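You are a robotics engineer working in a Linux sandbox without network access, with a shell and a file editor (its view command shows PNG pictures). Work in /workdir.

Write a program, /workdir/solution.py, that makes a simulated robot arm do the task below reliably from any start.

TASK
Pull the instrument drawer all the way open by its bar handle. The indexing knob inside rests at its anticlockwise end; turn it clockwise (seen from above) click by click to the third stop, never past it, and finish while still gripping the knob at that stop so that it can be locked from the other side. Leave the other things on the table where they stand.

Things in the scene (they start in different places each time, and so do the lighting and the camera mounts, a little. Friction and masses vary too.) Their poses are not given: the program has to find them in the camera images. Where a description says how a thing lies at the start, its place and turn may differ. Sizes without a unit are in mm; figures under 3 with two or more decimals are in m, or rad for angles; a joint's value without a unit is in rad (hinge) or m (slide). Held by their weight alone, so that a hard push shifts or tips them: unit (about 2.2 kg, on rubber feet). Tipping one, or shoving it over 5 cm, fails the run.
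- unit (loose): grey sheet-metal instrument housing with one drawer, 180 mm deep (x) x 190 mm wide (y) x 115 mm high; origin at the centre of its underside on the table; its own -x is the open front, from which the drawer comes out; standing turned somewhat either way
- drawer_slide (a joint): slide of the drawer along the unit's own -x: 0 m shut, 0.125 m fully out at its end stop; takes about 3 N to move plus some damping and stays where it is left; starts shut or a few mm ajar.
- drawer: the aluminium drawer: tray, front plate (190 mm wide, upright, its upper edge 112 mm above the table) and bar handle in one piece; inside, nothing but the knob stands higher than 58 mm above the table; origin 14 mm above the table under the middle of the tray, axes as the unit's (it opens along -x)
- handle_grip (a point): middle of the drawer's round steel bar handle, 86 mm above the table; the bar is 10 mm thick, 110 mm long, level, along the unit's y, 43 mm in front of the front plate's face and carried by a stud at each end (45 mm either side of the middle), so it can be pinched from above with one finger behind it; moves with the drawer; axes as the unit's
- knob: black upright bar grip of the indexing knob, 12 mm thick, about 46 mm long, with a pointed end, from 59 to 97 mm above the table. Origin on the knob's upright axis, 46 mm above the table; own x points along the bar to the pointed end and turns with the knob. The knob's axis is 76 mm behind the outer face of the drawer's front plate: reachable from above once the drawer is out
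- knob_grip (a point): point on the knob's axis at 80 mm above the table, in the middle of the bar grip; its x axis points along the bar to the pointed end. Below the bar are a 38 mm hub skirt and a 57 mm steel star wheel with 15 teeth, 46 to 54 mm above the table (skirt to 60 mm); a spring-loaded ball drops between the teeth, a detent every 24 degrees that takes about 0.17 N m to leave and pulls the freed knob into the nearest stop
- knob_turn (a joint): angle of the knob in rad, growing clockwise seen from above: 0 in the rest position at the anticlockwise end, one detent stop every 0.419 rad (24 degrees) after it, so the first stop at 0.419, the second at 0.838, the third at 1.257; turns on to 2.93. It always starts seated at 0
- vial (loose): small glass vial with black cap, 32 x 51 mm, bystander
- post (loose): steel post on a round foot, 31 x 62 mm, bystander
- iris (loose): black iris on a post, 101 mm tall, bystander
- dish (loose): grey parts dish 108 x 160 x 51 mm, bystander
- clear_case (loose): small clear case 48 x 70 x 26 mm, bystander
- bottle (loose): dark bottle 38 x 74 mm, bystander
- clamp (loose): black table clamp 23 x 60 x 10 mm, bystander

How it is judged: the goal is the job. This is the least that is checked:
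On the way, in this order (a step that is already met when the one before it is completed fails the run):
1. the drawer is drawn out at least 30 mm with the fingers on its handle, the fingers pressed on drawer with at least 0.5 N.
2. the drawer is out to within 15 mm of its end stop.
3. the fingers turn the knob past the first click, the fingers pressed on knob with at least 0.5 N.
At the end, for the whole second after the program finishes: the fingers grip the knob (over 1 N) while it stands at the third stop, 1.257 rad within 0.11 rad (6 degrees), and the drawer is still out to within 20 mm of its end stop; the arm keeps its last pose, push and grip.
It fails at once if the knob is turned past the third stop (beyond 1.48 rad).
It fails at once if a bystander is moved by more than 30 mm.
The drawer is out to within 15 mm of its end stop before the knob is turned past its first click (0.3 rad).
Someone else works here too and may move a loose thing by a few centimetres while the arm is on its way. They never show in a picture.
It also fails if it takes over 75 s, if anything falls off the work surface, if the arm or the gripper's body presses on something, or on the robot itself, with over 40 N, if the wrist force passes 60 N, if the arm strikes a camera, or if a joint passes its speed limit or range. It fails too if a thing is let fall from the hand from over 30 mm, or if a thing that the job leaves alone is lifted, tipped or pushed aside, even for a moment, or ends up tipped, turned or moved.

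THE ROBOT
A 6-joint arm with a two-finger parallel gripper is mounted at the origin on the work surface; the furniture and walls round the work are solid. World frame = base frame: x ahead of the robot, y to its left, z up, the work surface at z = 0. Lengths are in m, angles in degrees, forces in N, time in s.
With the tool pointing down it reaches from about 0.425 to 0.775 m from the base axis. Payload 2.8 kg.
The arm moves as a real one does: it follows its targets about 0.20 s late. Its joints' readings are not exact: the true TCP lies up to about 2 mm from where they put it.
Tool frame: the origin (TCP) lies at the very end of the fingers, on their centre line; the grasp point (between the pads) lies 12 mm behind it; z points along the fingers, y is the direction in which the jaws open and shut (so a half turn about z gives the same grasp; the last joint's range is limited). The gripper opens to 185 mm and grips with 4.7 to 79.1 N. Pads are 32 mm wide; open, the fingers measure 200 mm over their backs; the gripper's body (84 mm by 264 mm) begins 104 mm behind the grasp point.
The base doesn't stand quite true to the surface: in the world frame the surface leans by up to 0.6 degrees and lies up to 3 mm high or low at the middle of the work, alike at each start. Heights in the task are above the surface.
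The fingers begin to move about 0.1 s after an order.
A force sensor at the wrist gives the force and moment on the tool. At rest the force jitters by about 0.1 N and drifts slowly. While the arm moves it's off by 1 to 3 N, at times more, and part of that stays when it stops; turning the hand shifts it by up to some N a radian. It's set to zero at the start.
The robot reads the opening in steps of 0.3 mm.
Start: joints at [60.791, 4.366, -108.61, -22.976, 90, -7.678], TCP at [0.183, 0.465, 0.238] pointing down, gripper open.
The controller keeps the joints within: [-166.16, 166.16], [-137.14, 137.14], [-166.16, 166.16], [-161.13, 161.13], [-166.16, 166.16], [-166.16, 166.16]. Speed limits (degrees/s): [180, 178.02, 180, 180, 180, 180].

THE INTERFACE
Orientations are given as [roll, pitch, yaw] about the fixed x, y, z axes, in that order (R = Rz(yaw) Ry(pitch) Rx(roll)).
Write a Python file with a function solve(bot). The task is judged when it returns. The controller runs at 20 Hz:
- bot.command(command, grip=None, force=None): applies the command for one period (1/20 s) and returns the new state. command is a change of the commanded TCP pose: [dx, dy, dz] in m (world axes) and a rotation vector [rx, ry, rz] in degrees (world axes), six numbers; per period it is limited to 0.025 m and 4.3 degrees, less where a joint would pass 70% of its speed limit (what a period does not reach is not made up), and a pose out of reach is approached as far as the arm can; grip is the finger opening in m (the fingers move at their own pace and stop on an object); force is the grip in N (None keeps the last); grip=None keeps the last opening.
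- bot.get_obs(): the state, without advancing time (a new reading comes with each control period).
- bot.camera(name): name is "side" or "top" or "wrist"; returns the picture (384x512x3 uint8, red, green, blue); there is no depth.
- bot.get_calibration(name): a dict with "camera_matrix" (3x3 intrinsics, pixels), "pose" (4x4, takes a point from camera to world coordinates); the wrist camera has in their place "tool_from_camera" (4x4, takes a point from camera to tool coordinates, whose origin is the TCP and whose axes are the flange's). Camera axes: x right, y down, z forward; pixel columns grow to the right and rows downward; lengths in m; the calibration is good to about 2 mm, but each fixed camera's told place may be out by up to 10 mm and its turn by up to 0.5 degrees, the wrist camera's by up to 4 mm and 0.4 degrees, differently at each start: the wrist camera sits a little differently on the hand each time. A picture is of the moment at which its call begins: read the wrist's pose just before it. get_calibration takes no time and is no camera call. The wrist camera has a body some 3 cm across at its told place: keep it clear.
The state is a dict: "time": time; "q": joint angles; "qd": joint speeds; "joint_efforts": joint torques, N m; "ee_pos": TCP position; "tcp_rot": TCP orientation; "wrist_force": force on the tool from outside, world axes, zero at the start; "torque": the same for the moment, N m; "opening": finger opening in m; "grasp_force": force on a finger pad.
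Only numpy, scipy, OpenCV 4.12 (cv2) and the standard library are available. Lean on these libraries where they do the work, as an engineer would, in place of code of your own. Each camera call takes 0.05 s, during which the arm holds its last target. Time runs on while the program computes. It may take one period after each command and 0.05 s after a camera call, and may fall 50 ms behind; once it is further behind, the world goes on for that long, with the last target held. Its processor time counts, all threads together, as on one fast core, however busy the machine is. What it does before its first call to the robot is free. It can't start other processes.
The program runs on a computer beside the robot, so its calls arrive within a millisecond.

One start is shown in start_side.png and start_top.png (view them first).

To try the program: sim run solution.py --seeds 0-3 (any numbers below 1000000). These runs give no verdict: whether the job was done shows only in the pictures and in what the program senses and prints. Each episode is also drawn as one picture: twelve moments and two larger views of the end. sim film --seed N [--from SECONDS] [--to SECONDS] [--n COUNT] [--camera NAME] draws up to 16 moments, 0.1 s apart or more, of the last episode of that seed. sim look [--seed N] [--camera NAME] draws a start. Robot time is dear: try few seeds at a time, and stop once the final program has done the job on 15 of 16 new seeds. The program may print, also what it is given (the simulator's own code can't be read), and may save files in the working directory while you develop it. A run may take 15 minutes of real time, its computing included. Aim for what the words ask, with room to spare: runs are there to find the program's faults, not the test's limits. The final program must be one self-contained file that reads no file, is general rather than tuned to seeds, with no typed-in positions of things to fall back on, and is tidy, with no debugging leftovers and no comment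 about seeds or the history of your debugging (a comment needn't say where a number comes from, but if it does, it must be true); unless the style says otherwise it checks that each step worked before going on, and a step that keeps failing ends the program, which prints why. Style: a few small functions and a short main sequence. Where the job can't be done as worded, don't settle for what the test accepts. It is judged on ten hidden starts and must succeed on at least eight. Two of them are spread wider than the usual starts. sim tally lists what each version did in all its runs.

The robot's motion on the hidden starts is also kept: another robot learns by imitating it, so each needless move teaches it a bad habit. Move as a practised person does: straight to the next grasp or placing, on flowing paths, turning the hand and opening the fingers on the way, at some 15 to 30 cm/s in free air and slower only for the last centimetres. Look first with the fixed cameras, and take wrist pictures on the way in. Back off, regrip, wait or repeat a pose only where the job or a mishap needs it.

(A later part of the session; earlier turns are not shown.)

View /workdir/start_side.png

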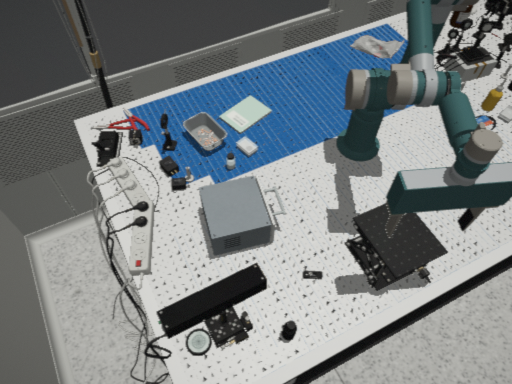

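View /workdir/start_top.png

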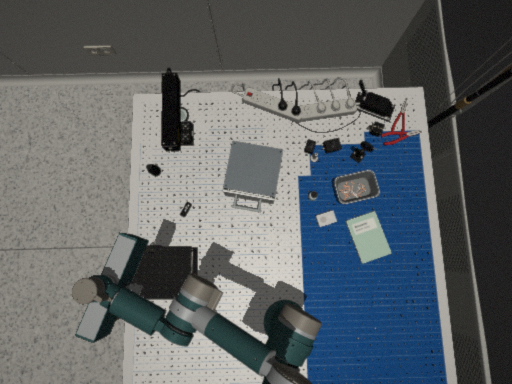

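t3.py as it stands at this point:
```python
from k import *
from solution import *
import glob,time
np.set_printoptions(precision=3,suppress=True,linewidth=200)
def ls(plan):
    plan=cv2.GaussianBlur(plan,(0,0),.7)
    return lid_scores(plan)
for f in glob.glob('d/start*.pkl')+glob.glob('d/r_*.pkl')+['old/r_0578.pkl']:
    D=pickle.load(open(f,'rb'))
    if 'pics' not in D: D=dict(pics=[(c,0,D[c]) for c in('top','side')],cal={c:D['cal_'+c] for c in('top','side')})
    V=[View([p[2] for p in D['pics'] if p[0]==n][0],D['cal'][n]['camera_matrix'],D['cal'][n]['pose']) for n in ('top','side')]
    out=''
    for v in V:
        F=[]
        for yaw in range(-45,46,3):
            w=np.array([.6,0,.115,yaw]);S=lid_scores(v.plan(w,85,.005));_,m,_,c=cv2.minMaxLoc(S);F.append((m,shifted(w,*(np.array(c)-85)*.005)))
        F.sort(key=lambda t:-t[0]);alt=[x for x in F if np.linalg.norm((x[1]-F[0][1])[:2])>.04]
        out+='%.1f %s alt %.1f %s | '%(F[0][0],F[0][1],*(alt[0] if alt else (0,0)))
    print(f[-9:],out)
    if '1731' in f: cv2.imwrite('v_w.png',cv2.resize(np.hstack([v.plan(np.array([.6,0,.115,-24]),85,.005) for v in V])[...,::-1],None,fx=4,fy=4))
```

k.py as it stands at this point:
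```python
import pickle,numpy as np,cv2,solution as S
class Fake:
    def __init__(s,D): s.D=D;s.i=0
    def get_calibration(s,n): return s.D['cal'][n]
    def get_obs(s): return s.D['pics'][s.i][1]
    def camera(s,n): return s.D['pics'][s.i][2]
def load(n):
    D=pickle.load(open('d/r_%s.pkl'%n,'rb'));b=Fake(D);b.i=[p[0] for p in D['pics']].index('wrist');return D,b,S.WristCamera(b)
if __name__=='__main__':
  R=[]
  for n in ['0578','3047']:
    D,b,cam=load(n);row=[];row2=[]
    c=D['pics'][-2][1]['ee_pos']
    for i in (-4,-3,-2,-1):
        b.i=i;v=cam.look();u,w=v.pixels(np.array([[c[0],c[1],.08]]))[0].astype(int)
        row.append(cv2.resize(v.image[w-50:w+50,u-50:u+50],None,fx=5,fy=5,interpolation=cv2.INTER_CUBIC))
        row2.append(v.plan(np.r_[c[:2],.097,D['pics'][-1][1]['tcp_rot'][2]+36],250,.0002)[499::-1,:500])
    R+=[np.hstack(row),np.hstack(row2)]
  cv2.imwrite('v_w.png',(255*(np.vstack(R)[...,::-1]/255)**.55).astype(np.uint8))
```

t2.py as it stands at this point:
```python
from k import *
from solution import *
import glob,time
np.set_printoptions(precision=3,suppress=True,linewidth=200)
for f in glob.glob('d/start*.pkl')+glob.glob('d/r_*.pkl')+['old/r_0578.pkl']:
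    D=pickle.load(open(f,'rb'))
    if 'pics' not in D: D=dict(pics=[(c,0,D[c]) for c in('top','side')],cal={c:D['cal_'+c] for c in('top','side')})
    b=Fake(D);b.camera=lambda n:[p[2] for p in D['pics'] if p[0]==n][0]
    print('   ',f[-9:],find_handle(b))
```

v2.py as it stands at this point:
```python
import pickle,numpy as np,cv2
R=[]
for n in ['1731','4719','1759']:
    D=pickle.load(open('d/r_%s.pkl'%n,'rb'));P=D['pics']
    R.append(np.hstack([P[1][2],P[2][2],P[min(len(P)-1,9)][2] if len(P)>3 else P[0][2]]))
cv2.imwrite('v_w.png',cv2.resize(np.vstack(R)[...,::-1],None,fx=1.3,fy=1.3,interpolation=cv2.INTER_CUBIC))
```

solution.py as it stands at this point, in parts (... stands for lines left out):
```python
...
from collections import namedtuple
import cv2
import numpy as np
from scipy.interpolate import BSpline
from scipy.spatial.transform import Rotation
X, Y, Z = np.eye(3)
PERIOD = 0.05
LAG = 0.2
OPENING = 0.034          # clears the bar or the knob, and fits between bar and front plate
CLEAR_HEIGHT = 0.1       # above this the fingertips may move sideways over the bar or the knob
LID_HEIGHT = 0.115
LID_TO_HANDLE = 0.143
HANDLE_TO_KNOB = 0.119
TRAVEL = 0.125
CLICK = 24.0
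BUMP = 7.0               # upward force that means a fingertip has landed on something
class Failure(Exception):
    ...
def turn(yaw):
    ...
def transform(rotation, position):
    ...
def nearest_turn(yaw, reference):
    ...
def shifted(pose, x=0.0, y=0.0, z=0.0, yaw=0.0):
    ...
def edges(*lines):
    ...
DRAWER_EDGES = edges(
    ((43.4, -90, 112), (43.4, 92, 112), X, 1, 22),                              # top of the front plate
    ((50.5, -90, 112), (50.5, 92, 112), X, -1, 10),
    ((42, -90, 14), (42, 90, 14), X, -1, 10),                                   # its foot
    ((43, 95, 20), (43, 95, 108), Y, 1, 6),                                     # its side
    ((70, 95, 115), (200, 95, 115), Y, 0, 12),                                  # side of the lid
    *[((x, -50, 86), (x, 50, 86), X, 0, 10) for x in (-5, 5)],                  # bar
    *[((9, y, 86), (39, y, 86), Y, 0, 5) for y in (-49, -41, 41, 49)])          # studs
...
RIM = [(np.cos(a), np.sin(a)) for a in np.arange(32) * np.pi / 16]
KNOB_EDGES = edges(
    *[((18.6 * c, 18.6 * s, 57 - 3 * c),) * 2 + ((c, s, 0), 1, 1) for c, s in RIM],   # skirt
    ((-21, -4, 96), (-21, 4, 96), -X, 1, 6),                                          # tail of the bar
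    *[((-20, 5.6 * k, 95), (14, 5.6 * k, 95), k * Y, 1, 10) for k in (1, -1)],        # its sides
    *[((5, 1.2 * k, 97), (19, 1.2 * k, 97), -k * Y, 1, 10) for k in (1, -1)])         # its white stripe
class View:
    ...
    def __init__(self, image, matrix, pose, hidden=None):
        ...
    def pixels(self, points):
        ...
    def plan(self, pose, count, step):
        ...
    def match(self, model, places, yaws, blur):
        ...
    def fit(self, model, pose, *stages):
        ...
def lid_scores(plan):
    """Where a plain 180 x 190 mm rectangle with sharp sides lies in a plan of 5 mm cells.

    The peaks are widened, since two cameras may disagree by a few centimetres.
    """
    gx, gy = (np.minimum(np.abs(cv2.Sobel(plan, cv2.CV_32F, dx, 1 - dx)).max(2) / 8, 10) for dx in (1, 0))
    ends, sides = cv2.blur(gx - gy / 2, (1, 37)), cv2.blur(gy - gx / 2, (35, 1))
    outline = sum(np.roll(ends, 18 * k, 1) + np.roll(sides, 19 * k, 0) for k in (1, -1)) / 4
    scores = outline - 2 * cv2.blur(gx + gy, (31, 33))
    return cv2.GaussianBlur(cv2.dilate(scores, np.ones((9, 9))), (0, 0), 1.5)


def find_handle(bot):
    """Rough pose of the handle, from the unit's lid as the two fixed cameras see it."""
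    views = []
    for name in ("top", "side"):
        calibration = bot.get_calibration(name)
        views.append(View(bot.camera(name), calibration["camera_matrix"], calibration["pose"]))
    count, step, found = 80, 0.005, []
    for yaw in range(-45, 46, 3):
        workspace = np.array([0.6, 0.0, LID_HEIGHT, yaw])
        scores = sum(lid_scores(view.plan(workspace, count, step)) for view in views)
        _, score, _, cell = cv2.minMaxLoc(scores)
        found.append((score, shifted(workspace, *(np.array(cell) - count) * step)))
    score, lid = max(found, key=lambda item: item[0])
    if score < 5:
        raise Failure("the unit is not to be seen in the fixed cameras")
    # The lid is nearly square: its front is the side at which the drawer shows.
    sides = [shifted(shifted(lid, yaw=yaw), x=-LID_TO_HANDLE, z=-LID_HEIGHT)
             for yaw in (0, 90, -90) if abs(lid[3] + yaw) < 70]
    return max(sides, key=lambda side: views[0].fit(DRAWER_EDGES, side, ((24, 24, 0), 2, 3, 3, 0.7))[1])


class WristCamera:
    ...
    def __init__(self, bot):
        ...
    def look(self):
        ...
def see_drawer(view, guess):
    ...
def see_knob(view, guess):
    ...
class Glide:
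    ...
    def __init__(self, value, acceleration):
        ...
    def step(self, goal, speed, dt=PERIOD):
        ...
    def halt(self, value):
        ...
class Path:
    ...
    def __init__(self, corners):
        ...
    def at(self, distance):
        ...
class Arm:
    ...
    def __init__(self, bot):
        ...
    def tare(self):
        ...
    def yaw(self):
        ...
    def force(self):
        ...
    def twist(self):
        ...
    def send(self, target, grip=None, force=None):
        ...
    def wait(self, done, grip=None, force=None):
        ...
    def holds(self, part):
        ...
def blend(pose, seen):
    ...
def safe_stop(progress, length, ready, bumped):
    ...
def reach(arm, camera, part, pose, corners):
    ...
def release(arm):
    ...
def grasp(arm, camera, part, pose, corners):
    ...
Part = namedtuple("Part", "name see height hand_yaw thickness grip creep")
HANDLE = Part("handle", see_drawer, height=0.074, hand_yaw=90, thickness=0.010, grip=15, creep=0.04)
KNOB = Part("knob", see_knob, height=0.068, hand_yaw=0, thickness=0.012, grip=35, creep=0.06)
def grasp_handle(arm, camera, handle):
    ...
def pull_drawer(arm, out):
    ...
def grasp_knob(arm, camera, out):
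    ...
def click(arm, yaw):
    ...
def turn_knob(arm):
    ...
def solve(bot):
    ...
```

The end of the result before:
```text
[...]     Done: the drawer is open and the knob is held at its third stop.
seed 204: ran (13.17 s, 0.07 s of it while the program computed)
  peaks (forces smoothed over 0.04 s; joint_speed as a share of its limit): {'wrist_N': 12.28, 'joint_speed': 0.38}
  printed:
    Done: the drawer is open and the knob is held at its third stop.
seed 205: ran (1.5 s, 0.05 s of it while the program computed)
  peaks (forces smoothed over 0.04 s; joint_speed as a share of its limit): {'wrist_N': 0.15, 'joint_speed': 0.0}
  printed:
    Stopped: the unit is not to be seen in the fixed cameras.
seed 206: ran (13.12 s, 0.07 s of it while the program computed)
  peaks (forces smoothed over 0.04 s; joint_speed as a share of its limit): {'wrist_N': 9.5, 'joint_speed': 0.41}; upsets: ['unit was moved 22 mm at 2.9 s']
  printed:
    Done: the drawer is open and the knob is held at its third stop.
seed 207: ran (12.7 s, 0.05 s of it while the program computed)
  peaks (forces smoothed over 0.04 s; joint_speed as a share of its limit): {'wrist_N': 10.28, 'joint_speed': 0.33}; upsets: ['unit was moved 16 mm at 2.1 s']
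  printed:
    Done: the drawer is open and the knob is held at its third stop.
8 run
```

```bash
cd /workdir; mkdir -p old2; mv d/r_* old2/; (cat <<'E'
def _solve0(bot):
    for c in ('wrist','top','side'): bot.camera(c)
solve=_solve0
import numpy as np
E
cat wrap.py) > dev.py; sim run dev.py --seeds 205; python3 t3.py | tail -2; python3 - <<'E'
import pickle,glob,cv2,numpy as np
D=pickle.load(open(glob.glob('d/r_*')[0],'rb'))
cv2.imwrite('v_w.png',cv2.resize(np.hstack([p[2] for p in D['pics'][1:]])[...,::-1],None,fx=2,fy=2,interpolation=cv2.INTER_CUBIC))
E
```

View /workdir/v_w.png

```text
seed 205: ran (1.45 s)
  peaks (forces smoothed over 0.04 s; joint_speed as a share of its limit): {'wrist_N': 0.15, 'joint_speed': 0.0}
  printed:
    d/r_3991.pkl
1 run
_3991.pkl 1.4 [ 1.053  0.34   0.115 -6.   ] alt 1.1 [ 1.018 -0.303  0.115  9.   ] | 2.4 [ 1.017 -0.162  0.115 -3.   ] alt 1.7 [ 0.587 -0.583  0.115 42.   ] | 
_0578.pkl 5.0 [0.599 0.136 0.115 9.   ] alt 1.9 [ 1.047  0.36   0.115 -9.   ] | 6.4 [0.598 0.141 0.115 9.   ] alt 2.6 [ 1.02  -0.18   0.115  0.   ] |
```

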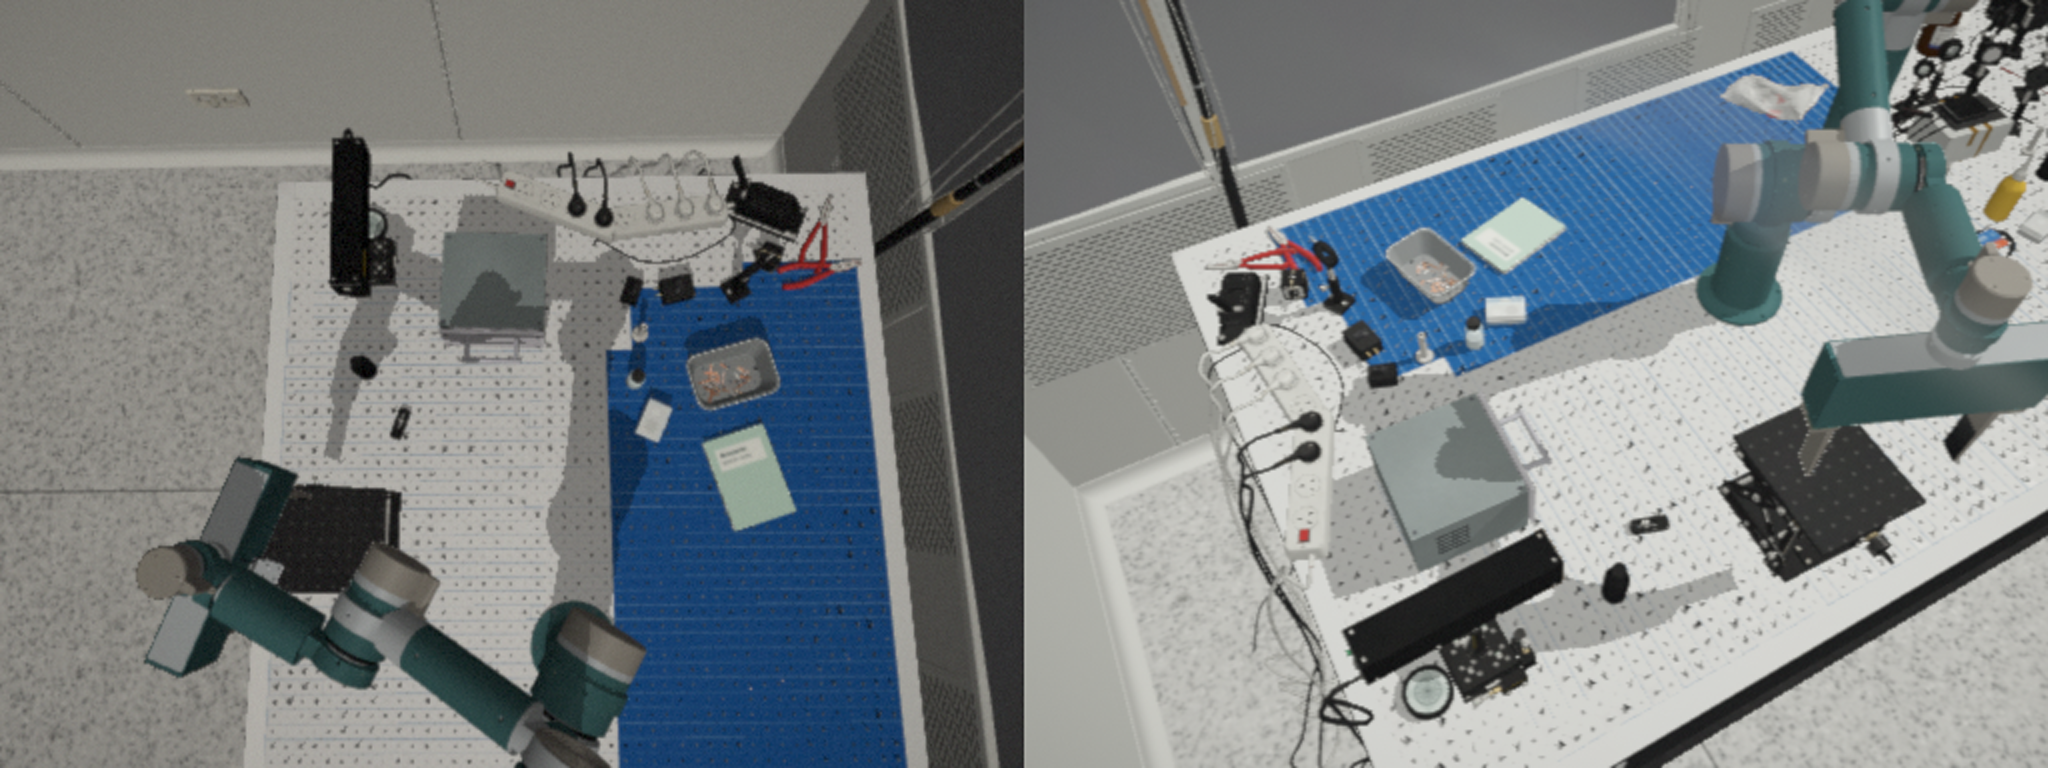

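```bash
cd /workdir; sim run dev.py --seeds 300-323 | tail -1; cat > t5.py <<'E'
from k import *
from solution import *
import glob,time
np.set_printoptions(precision=2,suppress=True,linewidth=200)
def data():
  for f in sorted(glob.glob('d/r_*.pkl')+glob.glob('d/start*.pkl')+glob.glob('old2/r_*.pkl')):
    D=pickle.load(open(f,'rb'))
    if 'pics' not in D: D=dict(pics=[(c,0,D[c]) for c in('top','side')],cal={c:D['cal_'+c] for c in('top','side')})
    yield f,D,[View([p[2] for p in D['pics'] if p[0]==n][0],D['cal'][n]['camera_matrix'],D['cal'][n]['pose']) for n in ('top','side')]
def sc(plan,lam,cap):
    gx, gy = (np.minimum(np.abs(cv2.Sobel(plan, cv2.CV_32F, dx, 1 - dx)).max(2) / 8, cap) for dx in (1, 0))
    ends, sides = cv2.blur(gx - gy / 2, (1, 37)), cv2.blur(gy - gx / 2, (35, 1))
    outline = sum(np.roll(ends, 18 * k, 1) + np.roll(sides, 19 * k, 0) for k in (1, -1)) / 4
    scores = outline - lam * cv2.blur(gx + gy, (31, 33))
    return cv2.GaussianBlur(cv2.dilate(scores, np.ones((9, 9))), (0, 0), 1.5)[20:-20,20:-20]
if __name__=='__main__':
  I=[]
  for f,D,V in data():
    out=''
    for lam,cap in ((2,10),(.5,10),(.25,10),(.4,6)):
        F=[]
        for yaw in range(-45,46,3):
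            w=np.array([.6,0,.115,yaw]);S=sum(sc(v.plan(w,80,.005),lam,cap) for v in V)
            for _ in range(2):
                _,m,_,c=cv2.minMaxLoc(S);F.append((m,shifted(w,*(np.array(c)-60)*.005)));cv2.circle(S,c,12,-99,-1)
        F.sort(key=lambda t:-t[0]);alt=[x for x in F if np.linalg.norm((x[1]-F[0][1])[:2])>.05]
        out+='%5.1f %5.1f (%.2f %.2f %3d)| '%(F[0][0],alt[0][0],*F[0][1][[0,1,3]])
        if lam==.5: best=F[0][1]
    r=[V[0].fit(DRAWER_EDGES,shifted(shifted(best,yaw=k),x=-LID_TO_HANDLE,z=-.115),((24,24,0),2,3,3,.7))[1] for k in (0,90,-90)]
    print(f[-8:-4],out,np.array(r))
    I.append(cv2.resize(V[0].plan(best,40,.005),(220,220)))
  I+=[I[0]*0]*(-len(I)%8)
  cv2.imwrite('v_w.png',np.vstack([np.hstack(I[i:i+8]) for i in range(0,len(I),8)])[...,::-1])
E
python3 t5.py
```

View /workdir/v_w.png

```text
24 run
0449  10.8  -2.6 (0.60 0.20 -18)|  14.8   5.8 (0.60 0.20 -18)|  15.5   7.8 (0.60 0.20 -18)|   8.0   3.4 (0.60 0.20 -18)|  [0.45 0.33 0.21]
1283  10.2   0.3 (0.66 0.15  -9)|  13.8   7.3 (0.66 0.15  -9)|  14.4   8.5 (0.66 0.15  -9)|   7.8   4.1 (0.66 0.15  -9)|  [0.4  0.2  0.15]
1452  11.5  -2.8 (0.62 0.19  -3)|  15.3   6.2 (0.62 0.19  -3)|  16.0   8.1 (0.62 0.19  -3)|   8.4   3.6 (0.62 0.19  -3)|  [0.5  0.19 0.26]
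1854  12.2   0.3 (0.58 0.05   0)|  16.1   8.0 (0.58 0.05   0)|  16.7   9.3 (0.58 0.05   0)|   8.8   4.5 (0.58 0.06   0)|  [0.51 0.3  0.21]
1914  10.8  -2.8 (0.70 0.11 -18)|  14.8   6.7 (0.70 0.11 -18)|  15.4   8.3 (0.70 0.11 -18)|   7.9   3.8 (0.70 0.11 -18)|  [0.43 0.27 0.19]
2360  12.0   0.2 (0.63 0.15  -9)|  15.6   7.7 (0.63 0.15  -9)|  16.2   8.9 (0.63 0.15  -9)|   8.6   4.4 (0.63 0.15  -9)|  [0.48 0.2  0.22]
2600  10.5  -2.7 (0.59 0.17  -6)|  14.5   6.3 (0.59 0.17  -6)|  15.2   7.8 (0.59 0.17  -6)|   8.0   3.7 (0.59 0.17  -6)|  [0.4  0.25 0.14]
2803  11.0  -3.7 (0.59 0.19 -21)|  15.0   6.3 (0.59 0.19 -21)|  15.6   8.3 (0.59 0.19 -21)|   8.0   3.5 (0.59 0.19 -21)|  [0.48 0.34 0.21]
3602  11.9  -3.3 (0.59 0.09  18)|  15.8   6.5 (0.59 0.09  18)|  16.5   8.1 (0.59 0.09  18)|   8.6   3.7 (0.59 0.09  18)|  [0.51 0.26 0.18]
3991   2.6  -1.8 (0.66 0.14  -3)|  12.1   5.8 (0.66 0.14  -3)|  13.6   8.0 (0.66 0.14  -3)|   7.2   3.6 (0.66 0.14  -3)|  [0.36 0.16 0.19]
4858  11.5   0.2 (0.63 0.05   3)|  15.2   8.1 (0.63 0.05   3)|  15.8   9.4 (0.63 0.05   3)|   8.3   4.8 (0.62 0.04   3)|  [0.49 0.27 0.23]
6358   7.7  -3.2 (0.60 0.25  42)|  13.3   5.8 (0.60 0.25  42)|  14.2   7.6 (0.60 0.25  42)|   7.4   3.3 (0.60 0.25  42)|  [0.39 0.21 0.18]
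6411  10.6  -2.9 (0.58 0.14  33)|  14.6   6.8 (0.58 0.14  33)|  15.3   8.6 (0.58 0.14  33)|   8.2   3.9 (0.58 0.14  33)|  [0.5  0.23 0.19]
7521  11.4  -1.0 (0.61 0.05   0)|  15.3   7.8 (0.61 0.05   0)|  15.9   9.3 (0.61 0.05   0)|   8.3   4.4 (0.61 0.05   0)|  [0.53 0.33 0.24]
7570  10.6  -1.9 (0.68 0.08  21)|  14.4   6.9 (0.68 0.08  21)|  15.0   8.4 (0.68 0.08  21)|   8.4   4.2 (0.68 0.08  21)|  [0.47 0.29 0.18]
7582   5.4  -2.6 (0.70 0.08   3)|  13.4   6.6 (0.70 0.09   3)|  14.7   8.7 (0.70 0.09   3)|   7.4   3.8 (0.70 0.09   3)|  [0.45 0.26 0.18]
7776  10.2  -3.0 (0.57 0.01 -33)|  14.2   6.2 (0.57 0.01 -36)|  14.9   8.1 (0.57 0.01 -36)|   7.9   3.5 (0.57 0.01 -36)|  [0.51 0.3  0.18]
8134   9.5  -2.3 (0.58 0.22 -12)|  14.1   5.9 (0.58 0.23  -9)|  14.8   7.6 (0.58 0.23  -9)|   7.8   3.3 (0.58 0.22 -12)|  [0.46 0.36 0.26]
8288  10.9  -0.4 (0.66 0.18  -9)|  14.5   6.9 (0.66 0.18  -9)|  15.1   8.1 (0.66 0.18  -9)|   8.3   3.9 (0.66 0.18  -9)|  [0.41 0.23 0.21]
8878  11.0  -1.9 (0.59 0.10  -6)|  15.0   6.9 (0.59 0.10  -6)|  15.7   8.4 (0.59 0.10  -6)|   8.1   3.8 (0.59 0.10  -6)|  [0.51 0.19 0.22]
9079  11.1  -1.3 (0.58 0.07 -30)|  15.6   7.8 (0.58 0.07 -30)|  16.3   9.4 (0.58 0.07 -30)|   8.4   4.4 (0.58 0.07 -30)|  [0.44 0.24 0.21]
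9253  12.2  -2.3 (0.65 0.12  21)|  16.1   6.9 (0.65 0.12  21)|  16.8   8.5 (0.65 0.12  21)|   8.9   4.1 (0.65 0.12  21)|  [0.49 0.22 0.19]
9282  10.7  -2.9 (0.57 0.20  -6)|  14.8   5.8 (0.57 0.20  -6)|  15.4   7.5 (0.57 0.20  -6)|   8.0   3.2 (0.57 0.20  -6)|  [0.49 0.27 0.22]
9285  11.8  -1.9 (0.57 0.14  -3)|  15.6   6.7 (0.57 0.14  -3)|  16.2   8.3 (0.57 0.14  -3)|   8.3   3.6 (0.57 0.14  -3)|  [0.46 0.17 0.18]
9346  11.5  -2.0 (0.66 0.13  12)|  15.5   6.7 (0.66 0.13  12)|  16.2   8.2 (0.66 0.13  12)|   8.4   3.8 (0.66 0.13  12)|  [0.51 0.2  0.2 ]
0_16  10.8  -0.9 (0.66 0.09   9)|  14.6   7.3 (0.66 0.09   9)|  15.3   8.7 (0.66 0.09   9)|   8.1   4.0 (0.66 0.09  12)|  [0.46 0.27 0.19]
_867  11.3  -4.2 (0.70 0.21  -3)|  15.2   6.5 (0.70 0.21  -3)|  15.8   8.3 (0.70 0.21  -3)|   8.5   3.7 (0.70 0.21  -3)|  [0.56 0.24 0.32]
_911  11.9  -2.4 (0.69 0.15  21)|  15.9   6.9 (0.69 0.15  21)|  16.6   8.5 (0.69 0.15  21)|   8.6   3.8 (0.69 0.16  21)|  [0.53 0.24 0.17]
_987  11.7  -2.5 (0.66 0.13  18)|  15.5   6.6 (0.66 0.13  18)|  16.1   8.2 (0.66 0.13  18)|   8.4   3.6 (0.66 0.13  18)|  [0.5  0.25 0.17]
4_33  10.5  -2.6 (0.64 0.05 -21)|  14.6   6.7 (0.64 0.05 -21)|  15.3   8.5 (0.64 0.05 -21)|   7.7   3.7 (0.64 0.05 -21)|  [0.52 0.24 0.22]
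_875  10.6  -1.7 (0.65 0.05 -30)|  14.8   7.5 (0.65 0.05 -30)|  15.5   9.0 (0.65 0.05 -30)|   8.1   4.1 (0.66 0.06 -27)|  [0.45 0.3  0.2 ]
0342  11.8  -2.2 (0.69 0.17 -18)|  15.6   6.6 (0.69 0.17 -18)|  16.3   8.4 (0.69 0.17 -18)|   8.4   3.6 (0.69 0.17 -18)|  [0.49 0.32 0.23]
1731  10.5  -2.3 (0.54 0.06 -21)|  14.6   7.0 (0.54 0.06 -21)|  15.2   8.6 (0.54 0.06 -21)|   8.0   4.0 (0.54 0.06 -21)|  [0.49 0.25 0.23]
1759  11.0  -1.9 (0.65 0.09   9)|  15.0   6.8 (0.65 0.09   9)|  15.7   8.3 (0.65 0.09   9)|   8.0   3.8 (0.65 0.09   9)|  [0.47 0.24 0.2 ]
3047  11.4  -2.0 (0.65 0.13   3)|  15.4   6.8 (0.65 0.13   3)|  16.0   8.3 (0.65 0.13   3)|   8.3   3.9 (0.65 0.13   3)|  [0.51 0.22 0.23]
4719  11.7  -1.7 (0.60 0.10   6)|  15.4   7.1 (0.60 0.10   6)|  16.1   8.6 (0.60 0.10   6)|   8.6   4.0 (0.60 0.10   6)|  [0.5  0.25 0.22]
6703  11.1  -1.7 (0.64 0.09  12)|  15.1   7.1 (0.64 0.09  12)|  15.8   8.6 (0.64 0.09  12)|   8.3   4.1 (0.64 0.09  12)|  [0.52 0.24 0.17]
```

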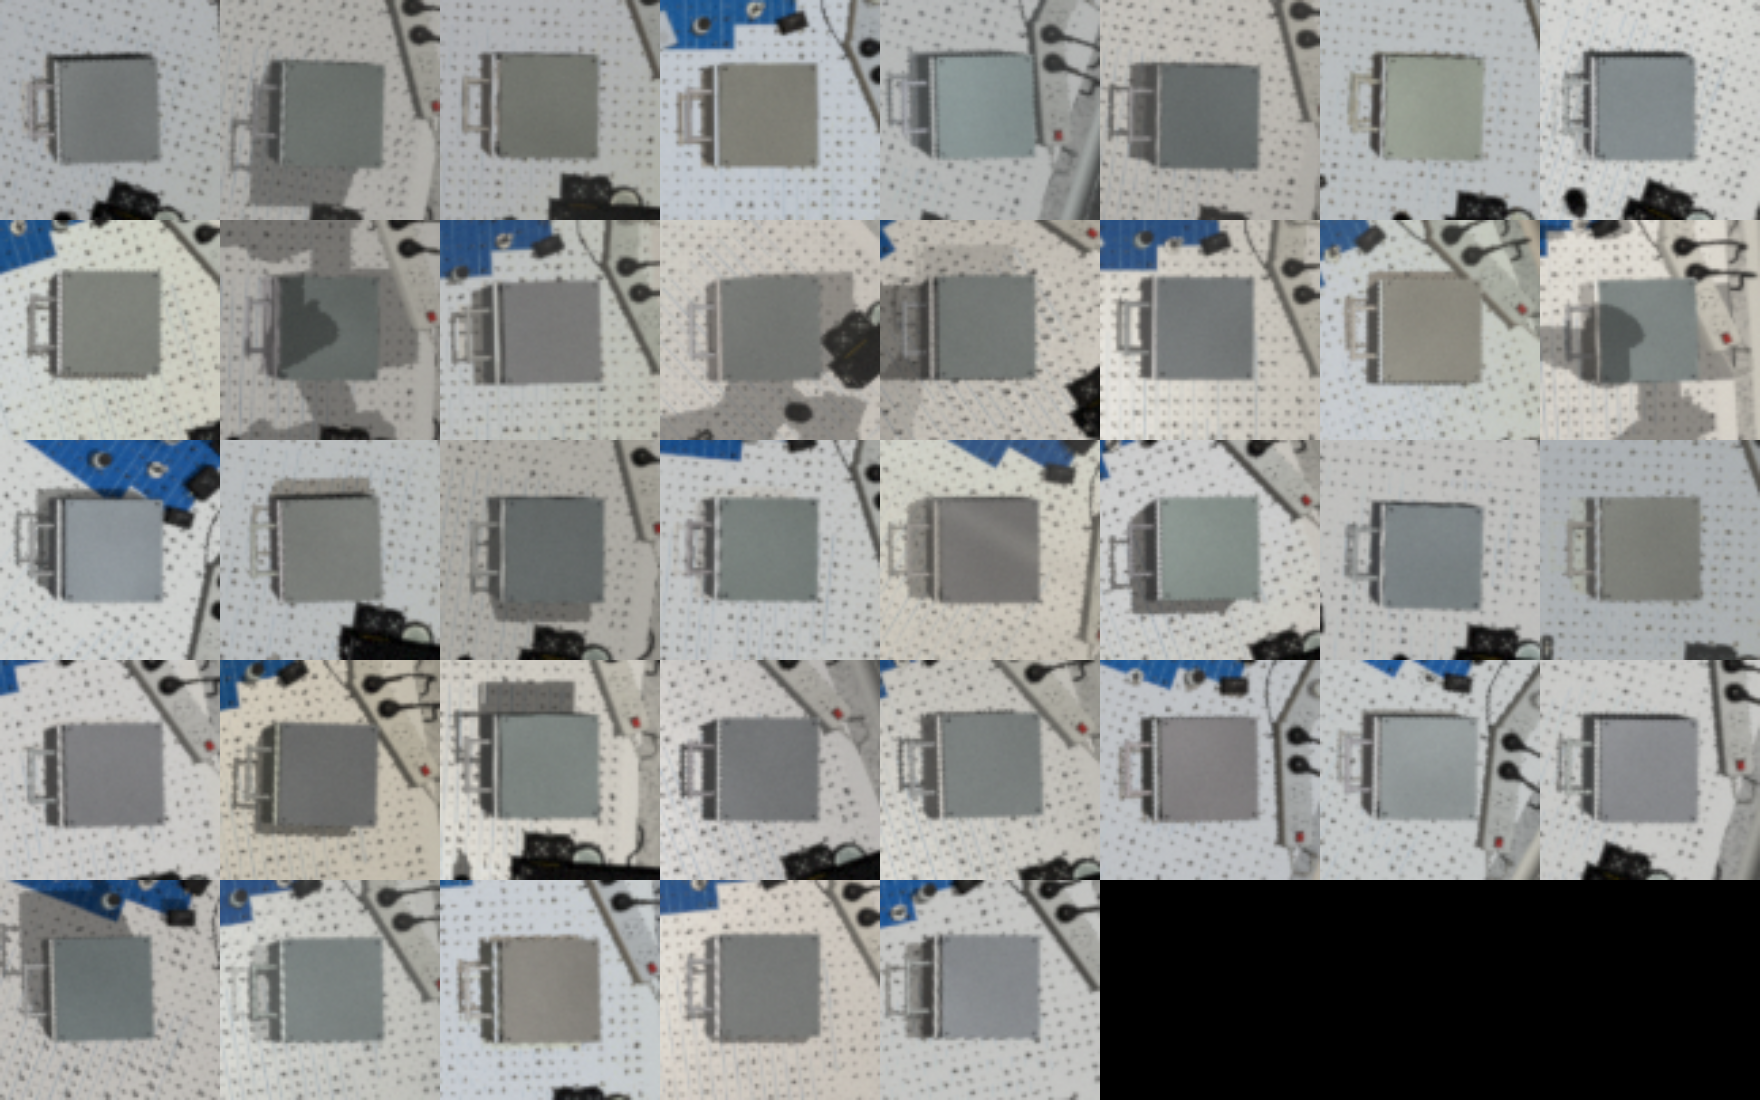

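```bash
cd /workdir; python3 - <<'E'
s=open('solution.py').read()
def rep(a,b):
    global s
    assert a in s,a
    s=s.replace(a,b)
rep('''    scores = outline - 2 * cv2.blur(gx + gy, (31, 33))
''','''    scores = np.zeros_like(outline)
    scores[20:-20, 20:-20] = (outline - cv2.blur(gx + gy, (31, 33)) / 2)[20:-20, 20:-20]
''')
rep("Where a plain 180","Where a fairly plain 180")
rep("    if score < 5:","    if score < 8:")
open('solution.py','w').write(s)
E
python3 t2.py | grep -v pads | awk '{printf "%s;", $0} NR%3==0{print ""}'; echo; ls -tr d/r_* | cat -n | grep -E '6358|7582|7776|6411|9079'
for s in $(seq 300 323); do sim look --seed $s --camera top >/tmp/l_$s & [ $((s%4)) = 3 ] && wait; done; cat /tmp/l_300
```

```text
    0_987.pkl [ 0.528  0.082  0.    18.   ];    4_875.pkl [  0.531   0.126   0.    -30.   ];    0_867.pkl [ 0.558  0.212  0.    -3.   ];
    t0_16.pkl [0.52  0.068 0.    9.   ];    t4_33.pkl [  0.507   0.1     0.    -21.   ];    0_911.pkl [ 0.558  0.102  0.    21.   ];
    _1914.pkl [  0.561   0.149   0.    -18.   ];    _9285.pkl [ 0.43   0.149  0.    -3.   ];    _9282.pkl [ 0.423  0.215  0.    -6.   ];
    _3602.pkl [ 0.455  0.048  0.    18.   ];    _1283.pkl [ 0.523  0.174  0.    -9.   ];    _8288.pkl [ 0.517  0.2    0.    -9.   ];
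    _1854.pkl [0.442 0.05  0.    0.   ];    _9079.pkl [  0.46    0.144   0.    -30.   ];    _7776.pkl [  0.454   0.094   0.    -36.   ];
    _2360.pkl [ 0.493  0.174  0.    -9.   ];    _7582.pkl [0.553 0.078 0.    3.   ];    _0449.pkl [  0.461   0.245   0.    -18.   ];
    _4858.pkl [0.485 0.039 0.    3.   ];    _8134.pkl [ 0.439  0.248  0.    -9.   ];    _3991.pkl [ 0.515  0.15   0.    -3.   ];
    _8878.pkl [ 0.443  0.117  0.    -6.   ];    _1452.pkl [ 0.472  0.202  0.    -3.   ];    _9346.pkl [ 0.52   0.096  0.    12.   ];
    _7521.pkl [0.472 0.05  0.    0.   ];    _6411.pkl [ 0.464  0.067  0.    33.   ];    _7570.pkl [ 0.542  0.031  0.    21.   ];
    _6358.pkl [ 0.493  0.159  0.    42.   ];    _9253.pkl [ 0.516  0.07   0.    21.   ];    _2803.pkl [  0.461   0.246   0.    -21.   ];
    _2600.pkl [ 0.45   0.182  0.    -6.   ];    _0578.pkl [0.457 0.119 0.    9.   ];
     3	d/r_9079.pkl
     4	d/r_6411.pkl
     5	d/r_7776.pkl
     7	d/r_6358.pkl
    18	d/r_7582.pkl
picture: /workdir/pics/look_3.png
```

```bash
cd /workdir; python3 - <<'E'
import cv2,pickle,numpy as np
L={s:cv2.resize(cv2.imread(open('/tmp/l_%d'%s).read().split()[-1]),(512,384))[...,::-1].astype(float) for s in range(300,324)}
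for n in ['9079','6411','7776','6358','7582']:
    t=pickle.load(open('d/r_%s.pkl'%n,'rb'))['pics'][1][2]
    print(n,max(L,key=lambda s:np.corrcoef(L[s].ravel(),t.ravel())[0,1]))
E
```

```text
9079 300
6411 301
7776 303
6358 307
7582 316
```

```bash
cd /workdir; for s in 205 303 307 316; do sim run solution.py --seeds $s & done; wait
```

```text
seed 307: ran (13.07 s, 0.07 s of it while the program computed)
  peaks (forces smoothed over 0.04 s; joint_speed as a share of its limit): {'wrist_N': 10.64, 'joint_speed': 0.48}
  printed:
    Done: the drawer is open and the knob is held at its third stop.
seed 307 drawn, picture: /workdir/pics/film_68_307.png
1 run
seed 316: ran (13.65 s)
  peaks (forces smoothed over 0.04 s; joint_speed as a share of its limit): {'wrist_N': 10.3, 'joint_speed': 0.4}; upsets: ['unit was moved 19 mm at 3.0 s']
  printed:
    Done: the drawer is open and the knob is held at its third stop.
seed 205: ran (13.17 s, 0.07 s of it while the program computed)
  peaks (forces smoothed over 0.04 s; joint_speed as a share of its limit): {'wrist_N': 11.33, 'joint_speed': 0.35}; upsets: ['unit was moved 21 mm at 2.6 s']
  printed:
    Done: the drawer is open and the knob is held at its third stop.
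seed 316 drawn, picture: /workdir/pics/film_69_316.png
1 run
seed 205 drawn, picture: /workdir/pics/film_67_205.png
1 run
seed 303: ran (12.92 s, 0.07 s of it while the program computed)
  peaks (forces smoothed over 0.04 s; joint_speed as a share of its limit): {'wrist_N': 13.87, 'joint_speed': 0.35}
  printed:
    Done: the drawer is open and the knob is held at its third stop.
seed 303 drawn, picture: /workdir/pics/film_66_303.png
1 run
```

```bash
cd /workdir; sim run solution.py --seeds 400-415 | grep -v -e drawn -e printed; sim tally; python3 - <<'E'
import glob,cv2,numpy as np,re
F=sorted(f for f in glob.glob('pics/film_*') if re.search(r'_(4[01]\d|205|303|307|316)\.png',f))
print(len(F))
I=[cv2.resize(cv2.imread(f)[675:,:600],None,fx=.75,fy=.75,interpolation=cv2.INTER_AREA) for f in F];I+=[I[0]*0]*(-len(I)%4)
cv2.imwrite('v_w.png',np.vstack([np.hstack(I[i:i+4]) for i in range(0,len(I),4)]))
E
```

View /workdir/v_w.png

```text
seed 400: ran (13.22 s, 0.07 s of it while the program computed)
  peaks (forces smoothed over 0.04 s; joint_speed as a share of its limit): {'wrist_N': 11.25, 'joint_speed': 0.33}
    Done: the drawer is open and the knob is held at its third stop.
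seed 401: ran (13.51 s, 0.06 s of it while the program computed)
  peaks (forces smoothed over 0.04 s; joint_speed as a share of its limit): {'wrist_N': 10.02, 'joint_speed': 0.46}; upsets: ['unit was moved 19 mm at 3.1 s']
    Done: the drawer is open and the knob is held at its third stop.
seed 402: ran (12.81 s, 0.06 s of it while the program computed)
  peaks (forces smoothed over 0.04 s; joint_speed as a share of its limit): {'wrist_N': 10.6, 'joint_speed': 0.43}; upsets: ['unit was moved 20 mm at 2.2 s']
    Done: the drawer is open and the knob is held at its third stop.
seed 403: ran (12.8 s)
  peaks (forces smoothed over 0.04 s; joint_speed as a share of its limit): {'wrist_N': 11.5, 'joint_speed': 0.47}; upsets: ['unit was moved 28 mm at 2.3 s']
    Done: the drawer is open and the knob is held at its third stop.
seed 404: ran (13.42 s, 0.07 s of it while the program computed)
  peaks (forces smoothed over 0.04 s; joint_speed as a share of its limit): {'wrist_N': 10.62, 'joint_speed': 0.44}; upsets: ['unit was moved 27 mm at 2.7 s']
    Done: the drawer is open and the knob is held at its third stop.
seed 405: ran (13.24 s, 0.09 s of it while the program computed)
  peaks (forces smoothed over 0.04 s; joint_speed as a share of its limit): {'wrist_N': 12.21, 'joint_speed': 0.42}
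    Done: the drawer is open and the knob is held at its third stop.
seed 406: ran (13.02 s, 0.07 s of it while the program computed)
  peaks (forces smoothed over 0.04 s; joint_speed as a share of its limit): {'wrist_N': 11.78, 'joint_speed': 0.46}
    Done: the drawer is open and the knob is held at its third stop.
seed 407: ran (13.22 s, 0.07 s of it while the program computed)
  peaks (forces smoothed over 0.04 s; joint_speed as a share of its limit): {'wrist_N': 10.39, 'joint_speed': 0.42}
    Done: the drawer is open and the knob is held at its third stop.
seed 408: ran (12.76 s, 0.06 s of it while the program computed)
  peaks (forces smoothed over 0.04 s; joint_speed as a share of its limit): {'wrist_N': 11.05, 'joint_speed': 0.35}; upsets: ['unit was moved 26 mm at 1.8 s']
    Done: the drawer is open and the knob is held at its third stop.
seed 409: ran (13.06 s, 0.06 s of it while the program computed)
  peaks (forces smoothed over 0.04 s; joint_speed as a share of its limit): {'wrist_N': 10.99, 'joint_speed': 0.34}
    Done: the drawer is open and the knob is held at its third stop.
seed 410: ran (13.04 s, 0.09 s of it while the program computed)
  peaks (forces smoothed over 0.04 s; joint_speed as a share of its limit): {'wrist_N': 11.68, 'joint_speed': 0.41}
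    Done: the drawer is open and the knob is held at its third stop.
seed 411: ran (13.62 s, 0.07 s of it while the program computed)
  peaks (forces smoothed over 0.04 s; joint_speed as a share of its limit): {'wrist_N': 11.16, 'joint_speed': 0.47}; upsets: ['unit was moved 29 mm at 3.0 s']
    Done: the drawer is open and the knob is held at its third stop.
seed 412: ran (12.87 s, 0.07 s of it while the program computed)
  peaks (forces smoothed over 0.04 s; joint_speed as a share of its limit): {'wrist_N': 11.98, 'joint_speed': 0.38}
    Done: the drawer is open and the knob is held at its third stop.
seed 413: ran (13.11 s, 0.06 s of it while the program computed)
  peaks (forces smoothed over 0.04 s; joint_speed as a share of its limit): {'wrist_N': 10.54, 'joint_speed': 0.39}; upsets: ['unit was moved 29 mm at 2.6 s']
    Done: the drawer is open and the knob is held at its third stop.
seed 414: ran (13.07 s, 0.07 s of it while the program computed)
  peaks (forces smoothed over 0.04 s; joint_speed as a share of its limit): {'wrist_N': 9.89, 'joint_speed': 0.44}
    Done: the drawer is open and the knob is held at its third stop.
seed 415: ran (12.6 s, 0.05 s of it while the program computed)
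  peaks (forces smoothed over 0.04 s; joint_speed as a share of its limit): {'wrist_N': 10.77, 'joint_speed': 0.33}
    Done: the drawer is open and the knob is held at its third stop.
16 run
version 1, probe.py: 6 runs, on seeds 0-5; peak wrist force 0 N, highest fall 0 mm, largest shift of a thing to be left alone 0 mm
version 2, probe.py: 4 runs, on seeds 4-7; peak wrist force 1 N, highest fall 0 mm, largest shift of a thing to be left alone 0 mm
version 3, dev.py: 3 runs, on seeds 7-9; peak wrist force 68 N, highest fall 0 mm, largest shift of a thing to be left alone 0 mm
version 4, dev.py: 2 runs, on seeds 8-9; peak wrist force 12 N, highest fall 0 mm, largest shift of a thing to be left alone 0 mm
version 5, dev.py: 6 runs, on seeds 8-13; peak wrist force 12 N, highest fall 0 mm, largest shift of a thing to be left alone 0 mm
version 6, dev.py: 1 runs, on seeds 11; peak wrist force 13 N, highest fall 0 mm, largest shift of a thing to be left alone 0 mm
version 7, dev.py: 1 runs, on seeds 12; peak wrist force 62 N, highest fall 0 mm, largest shift of a thing to be left alone 0 mm
version 8, dev.py: 1 runs, on seeds 12; peak wrist force 18 N, highest fall 0 mm, largest shift of a thing to be left alone 0 mm
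version 9, solution.py: 8 runs, on seeds 100-107; peak wrist force 11 N, highest fall 0 mm, largest shift of a thing to be left alone 0 mm
version 10, solution.py: 8 runs, on seeds 200-207; peak wrist force 12 N, highest fall 0 mm, largest shift of a thing to be left alone 0 mm
version 11, dev.py: 25 runs, on seeds 205,300-323; peak wrist force 0 N, highest fall 0 mm, largest shift of a thing to be left alone 0 mm
version 12, solution.py as it stands: 20 runs, on seeds 205,303,307,316,400-415; peak wrist force 14 N, highest fall 0 mm, largest shift of a thing to be left alone 0 mm
20
```

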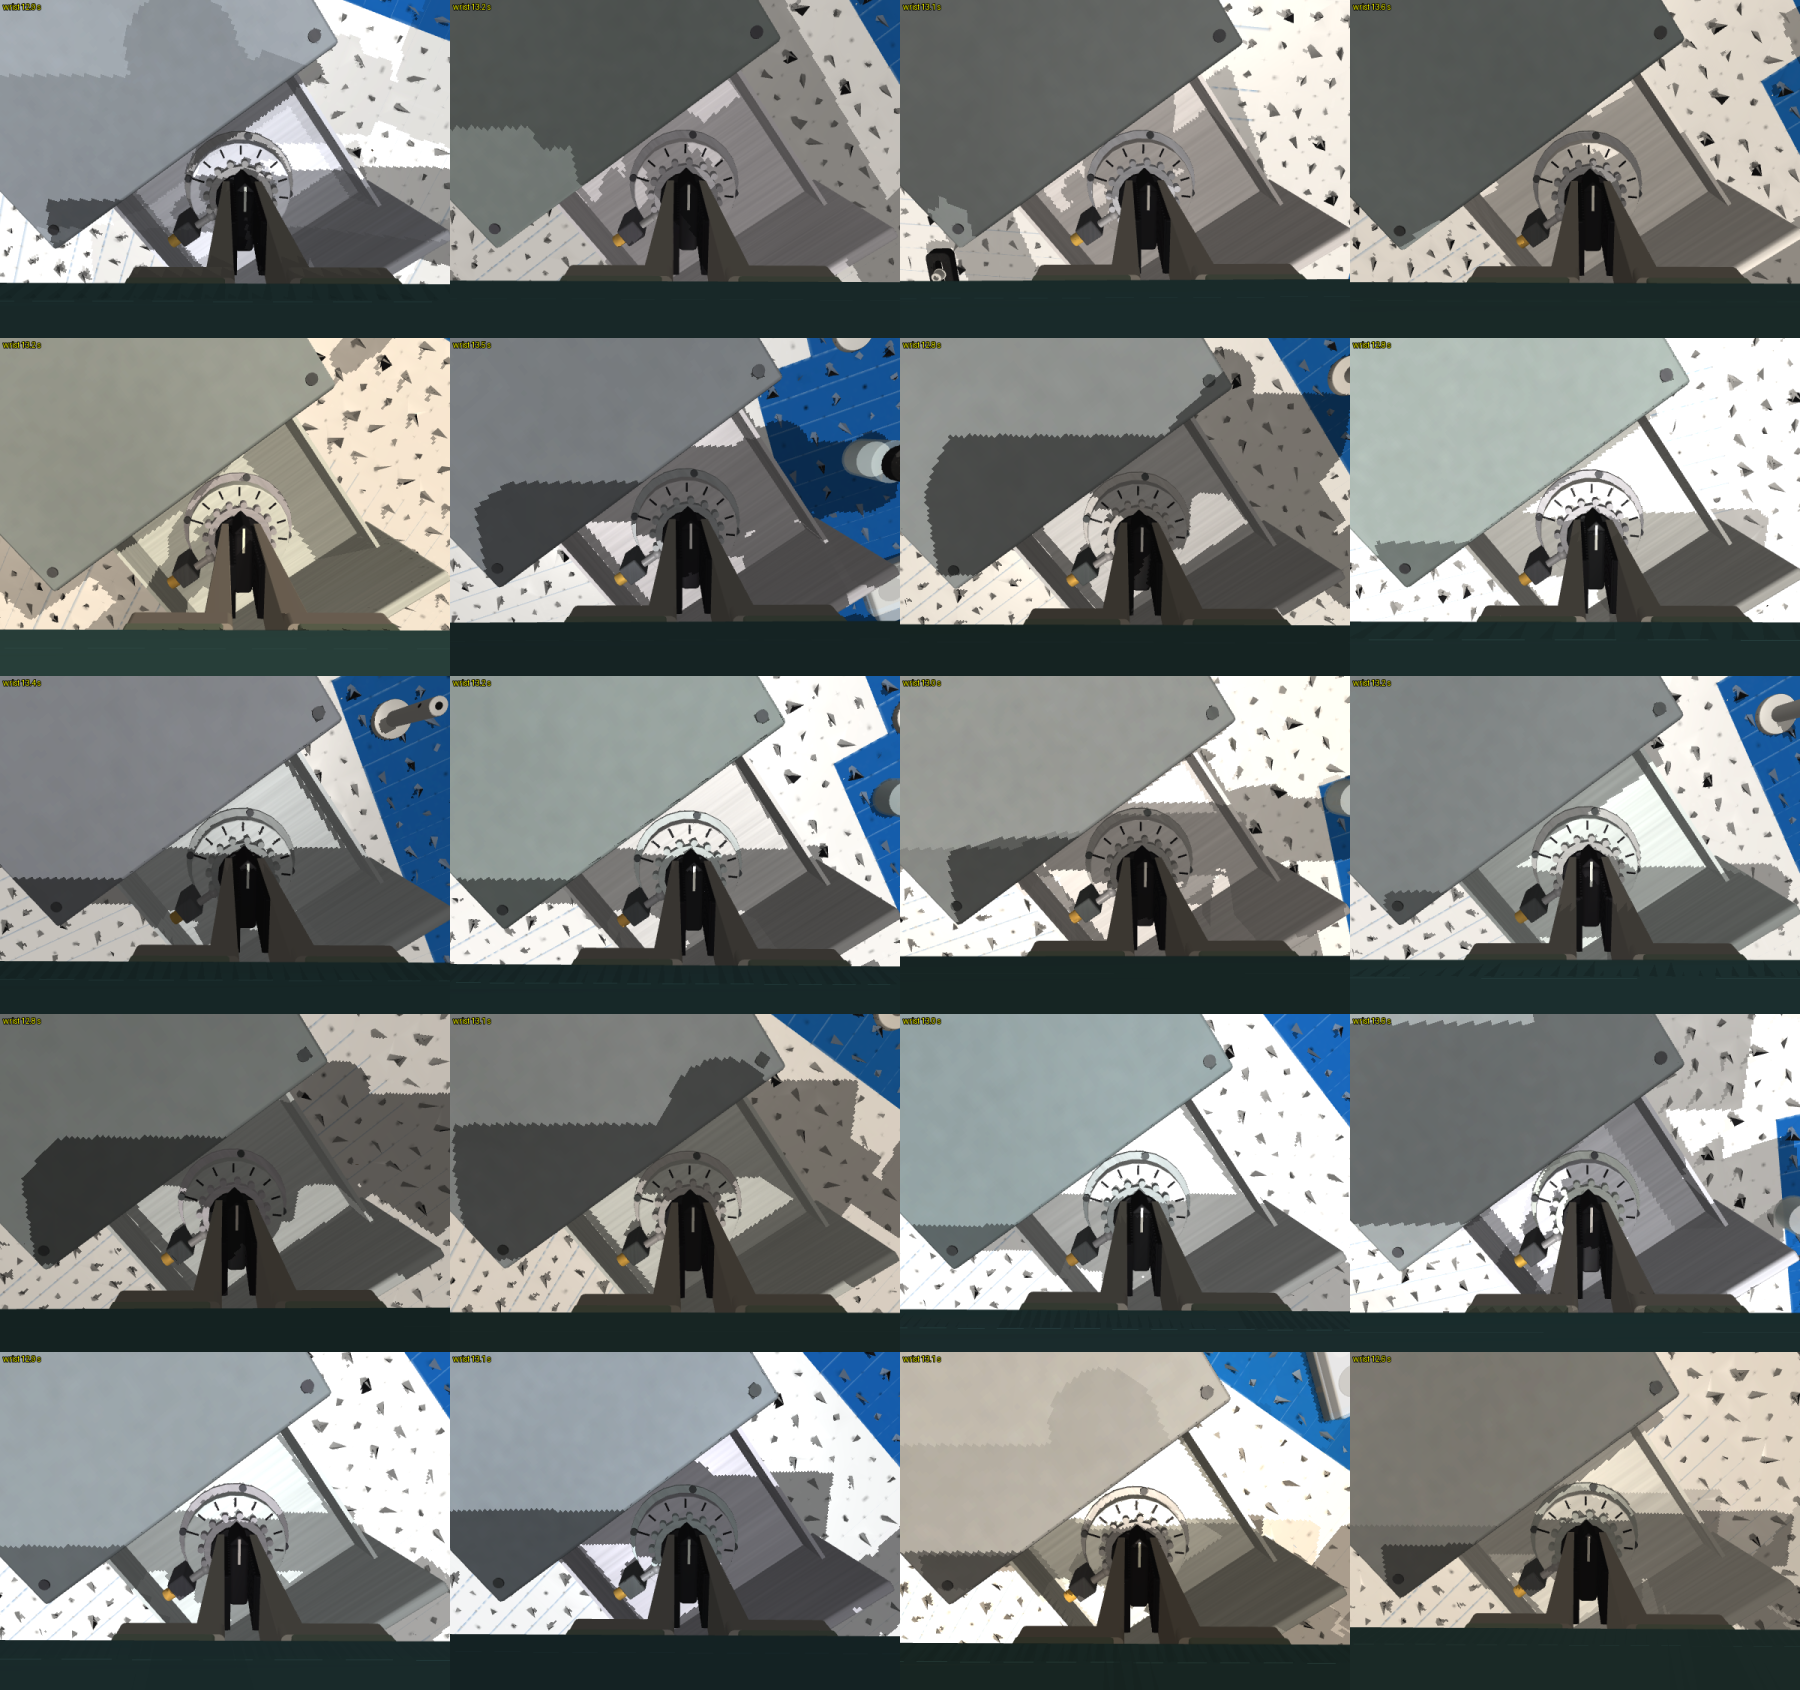

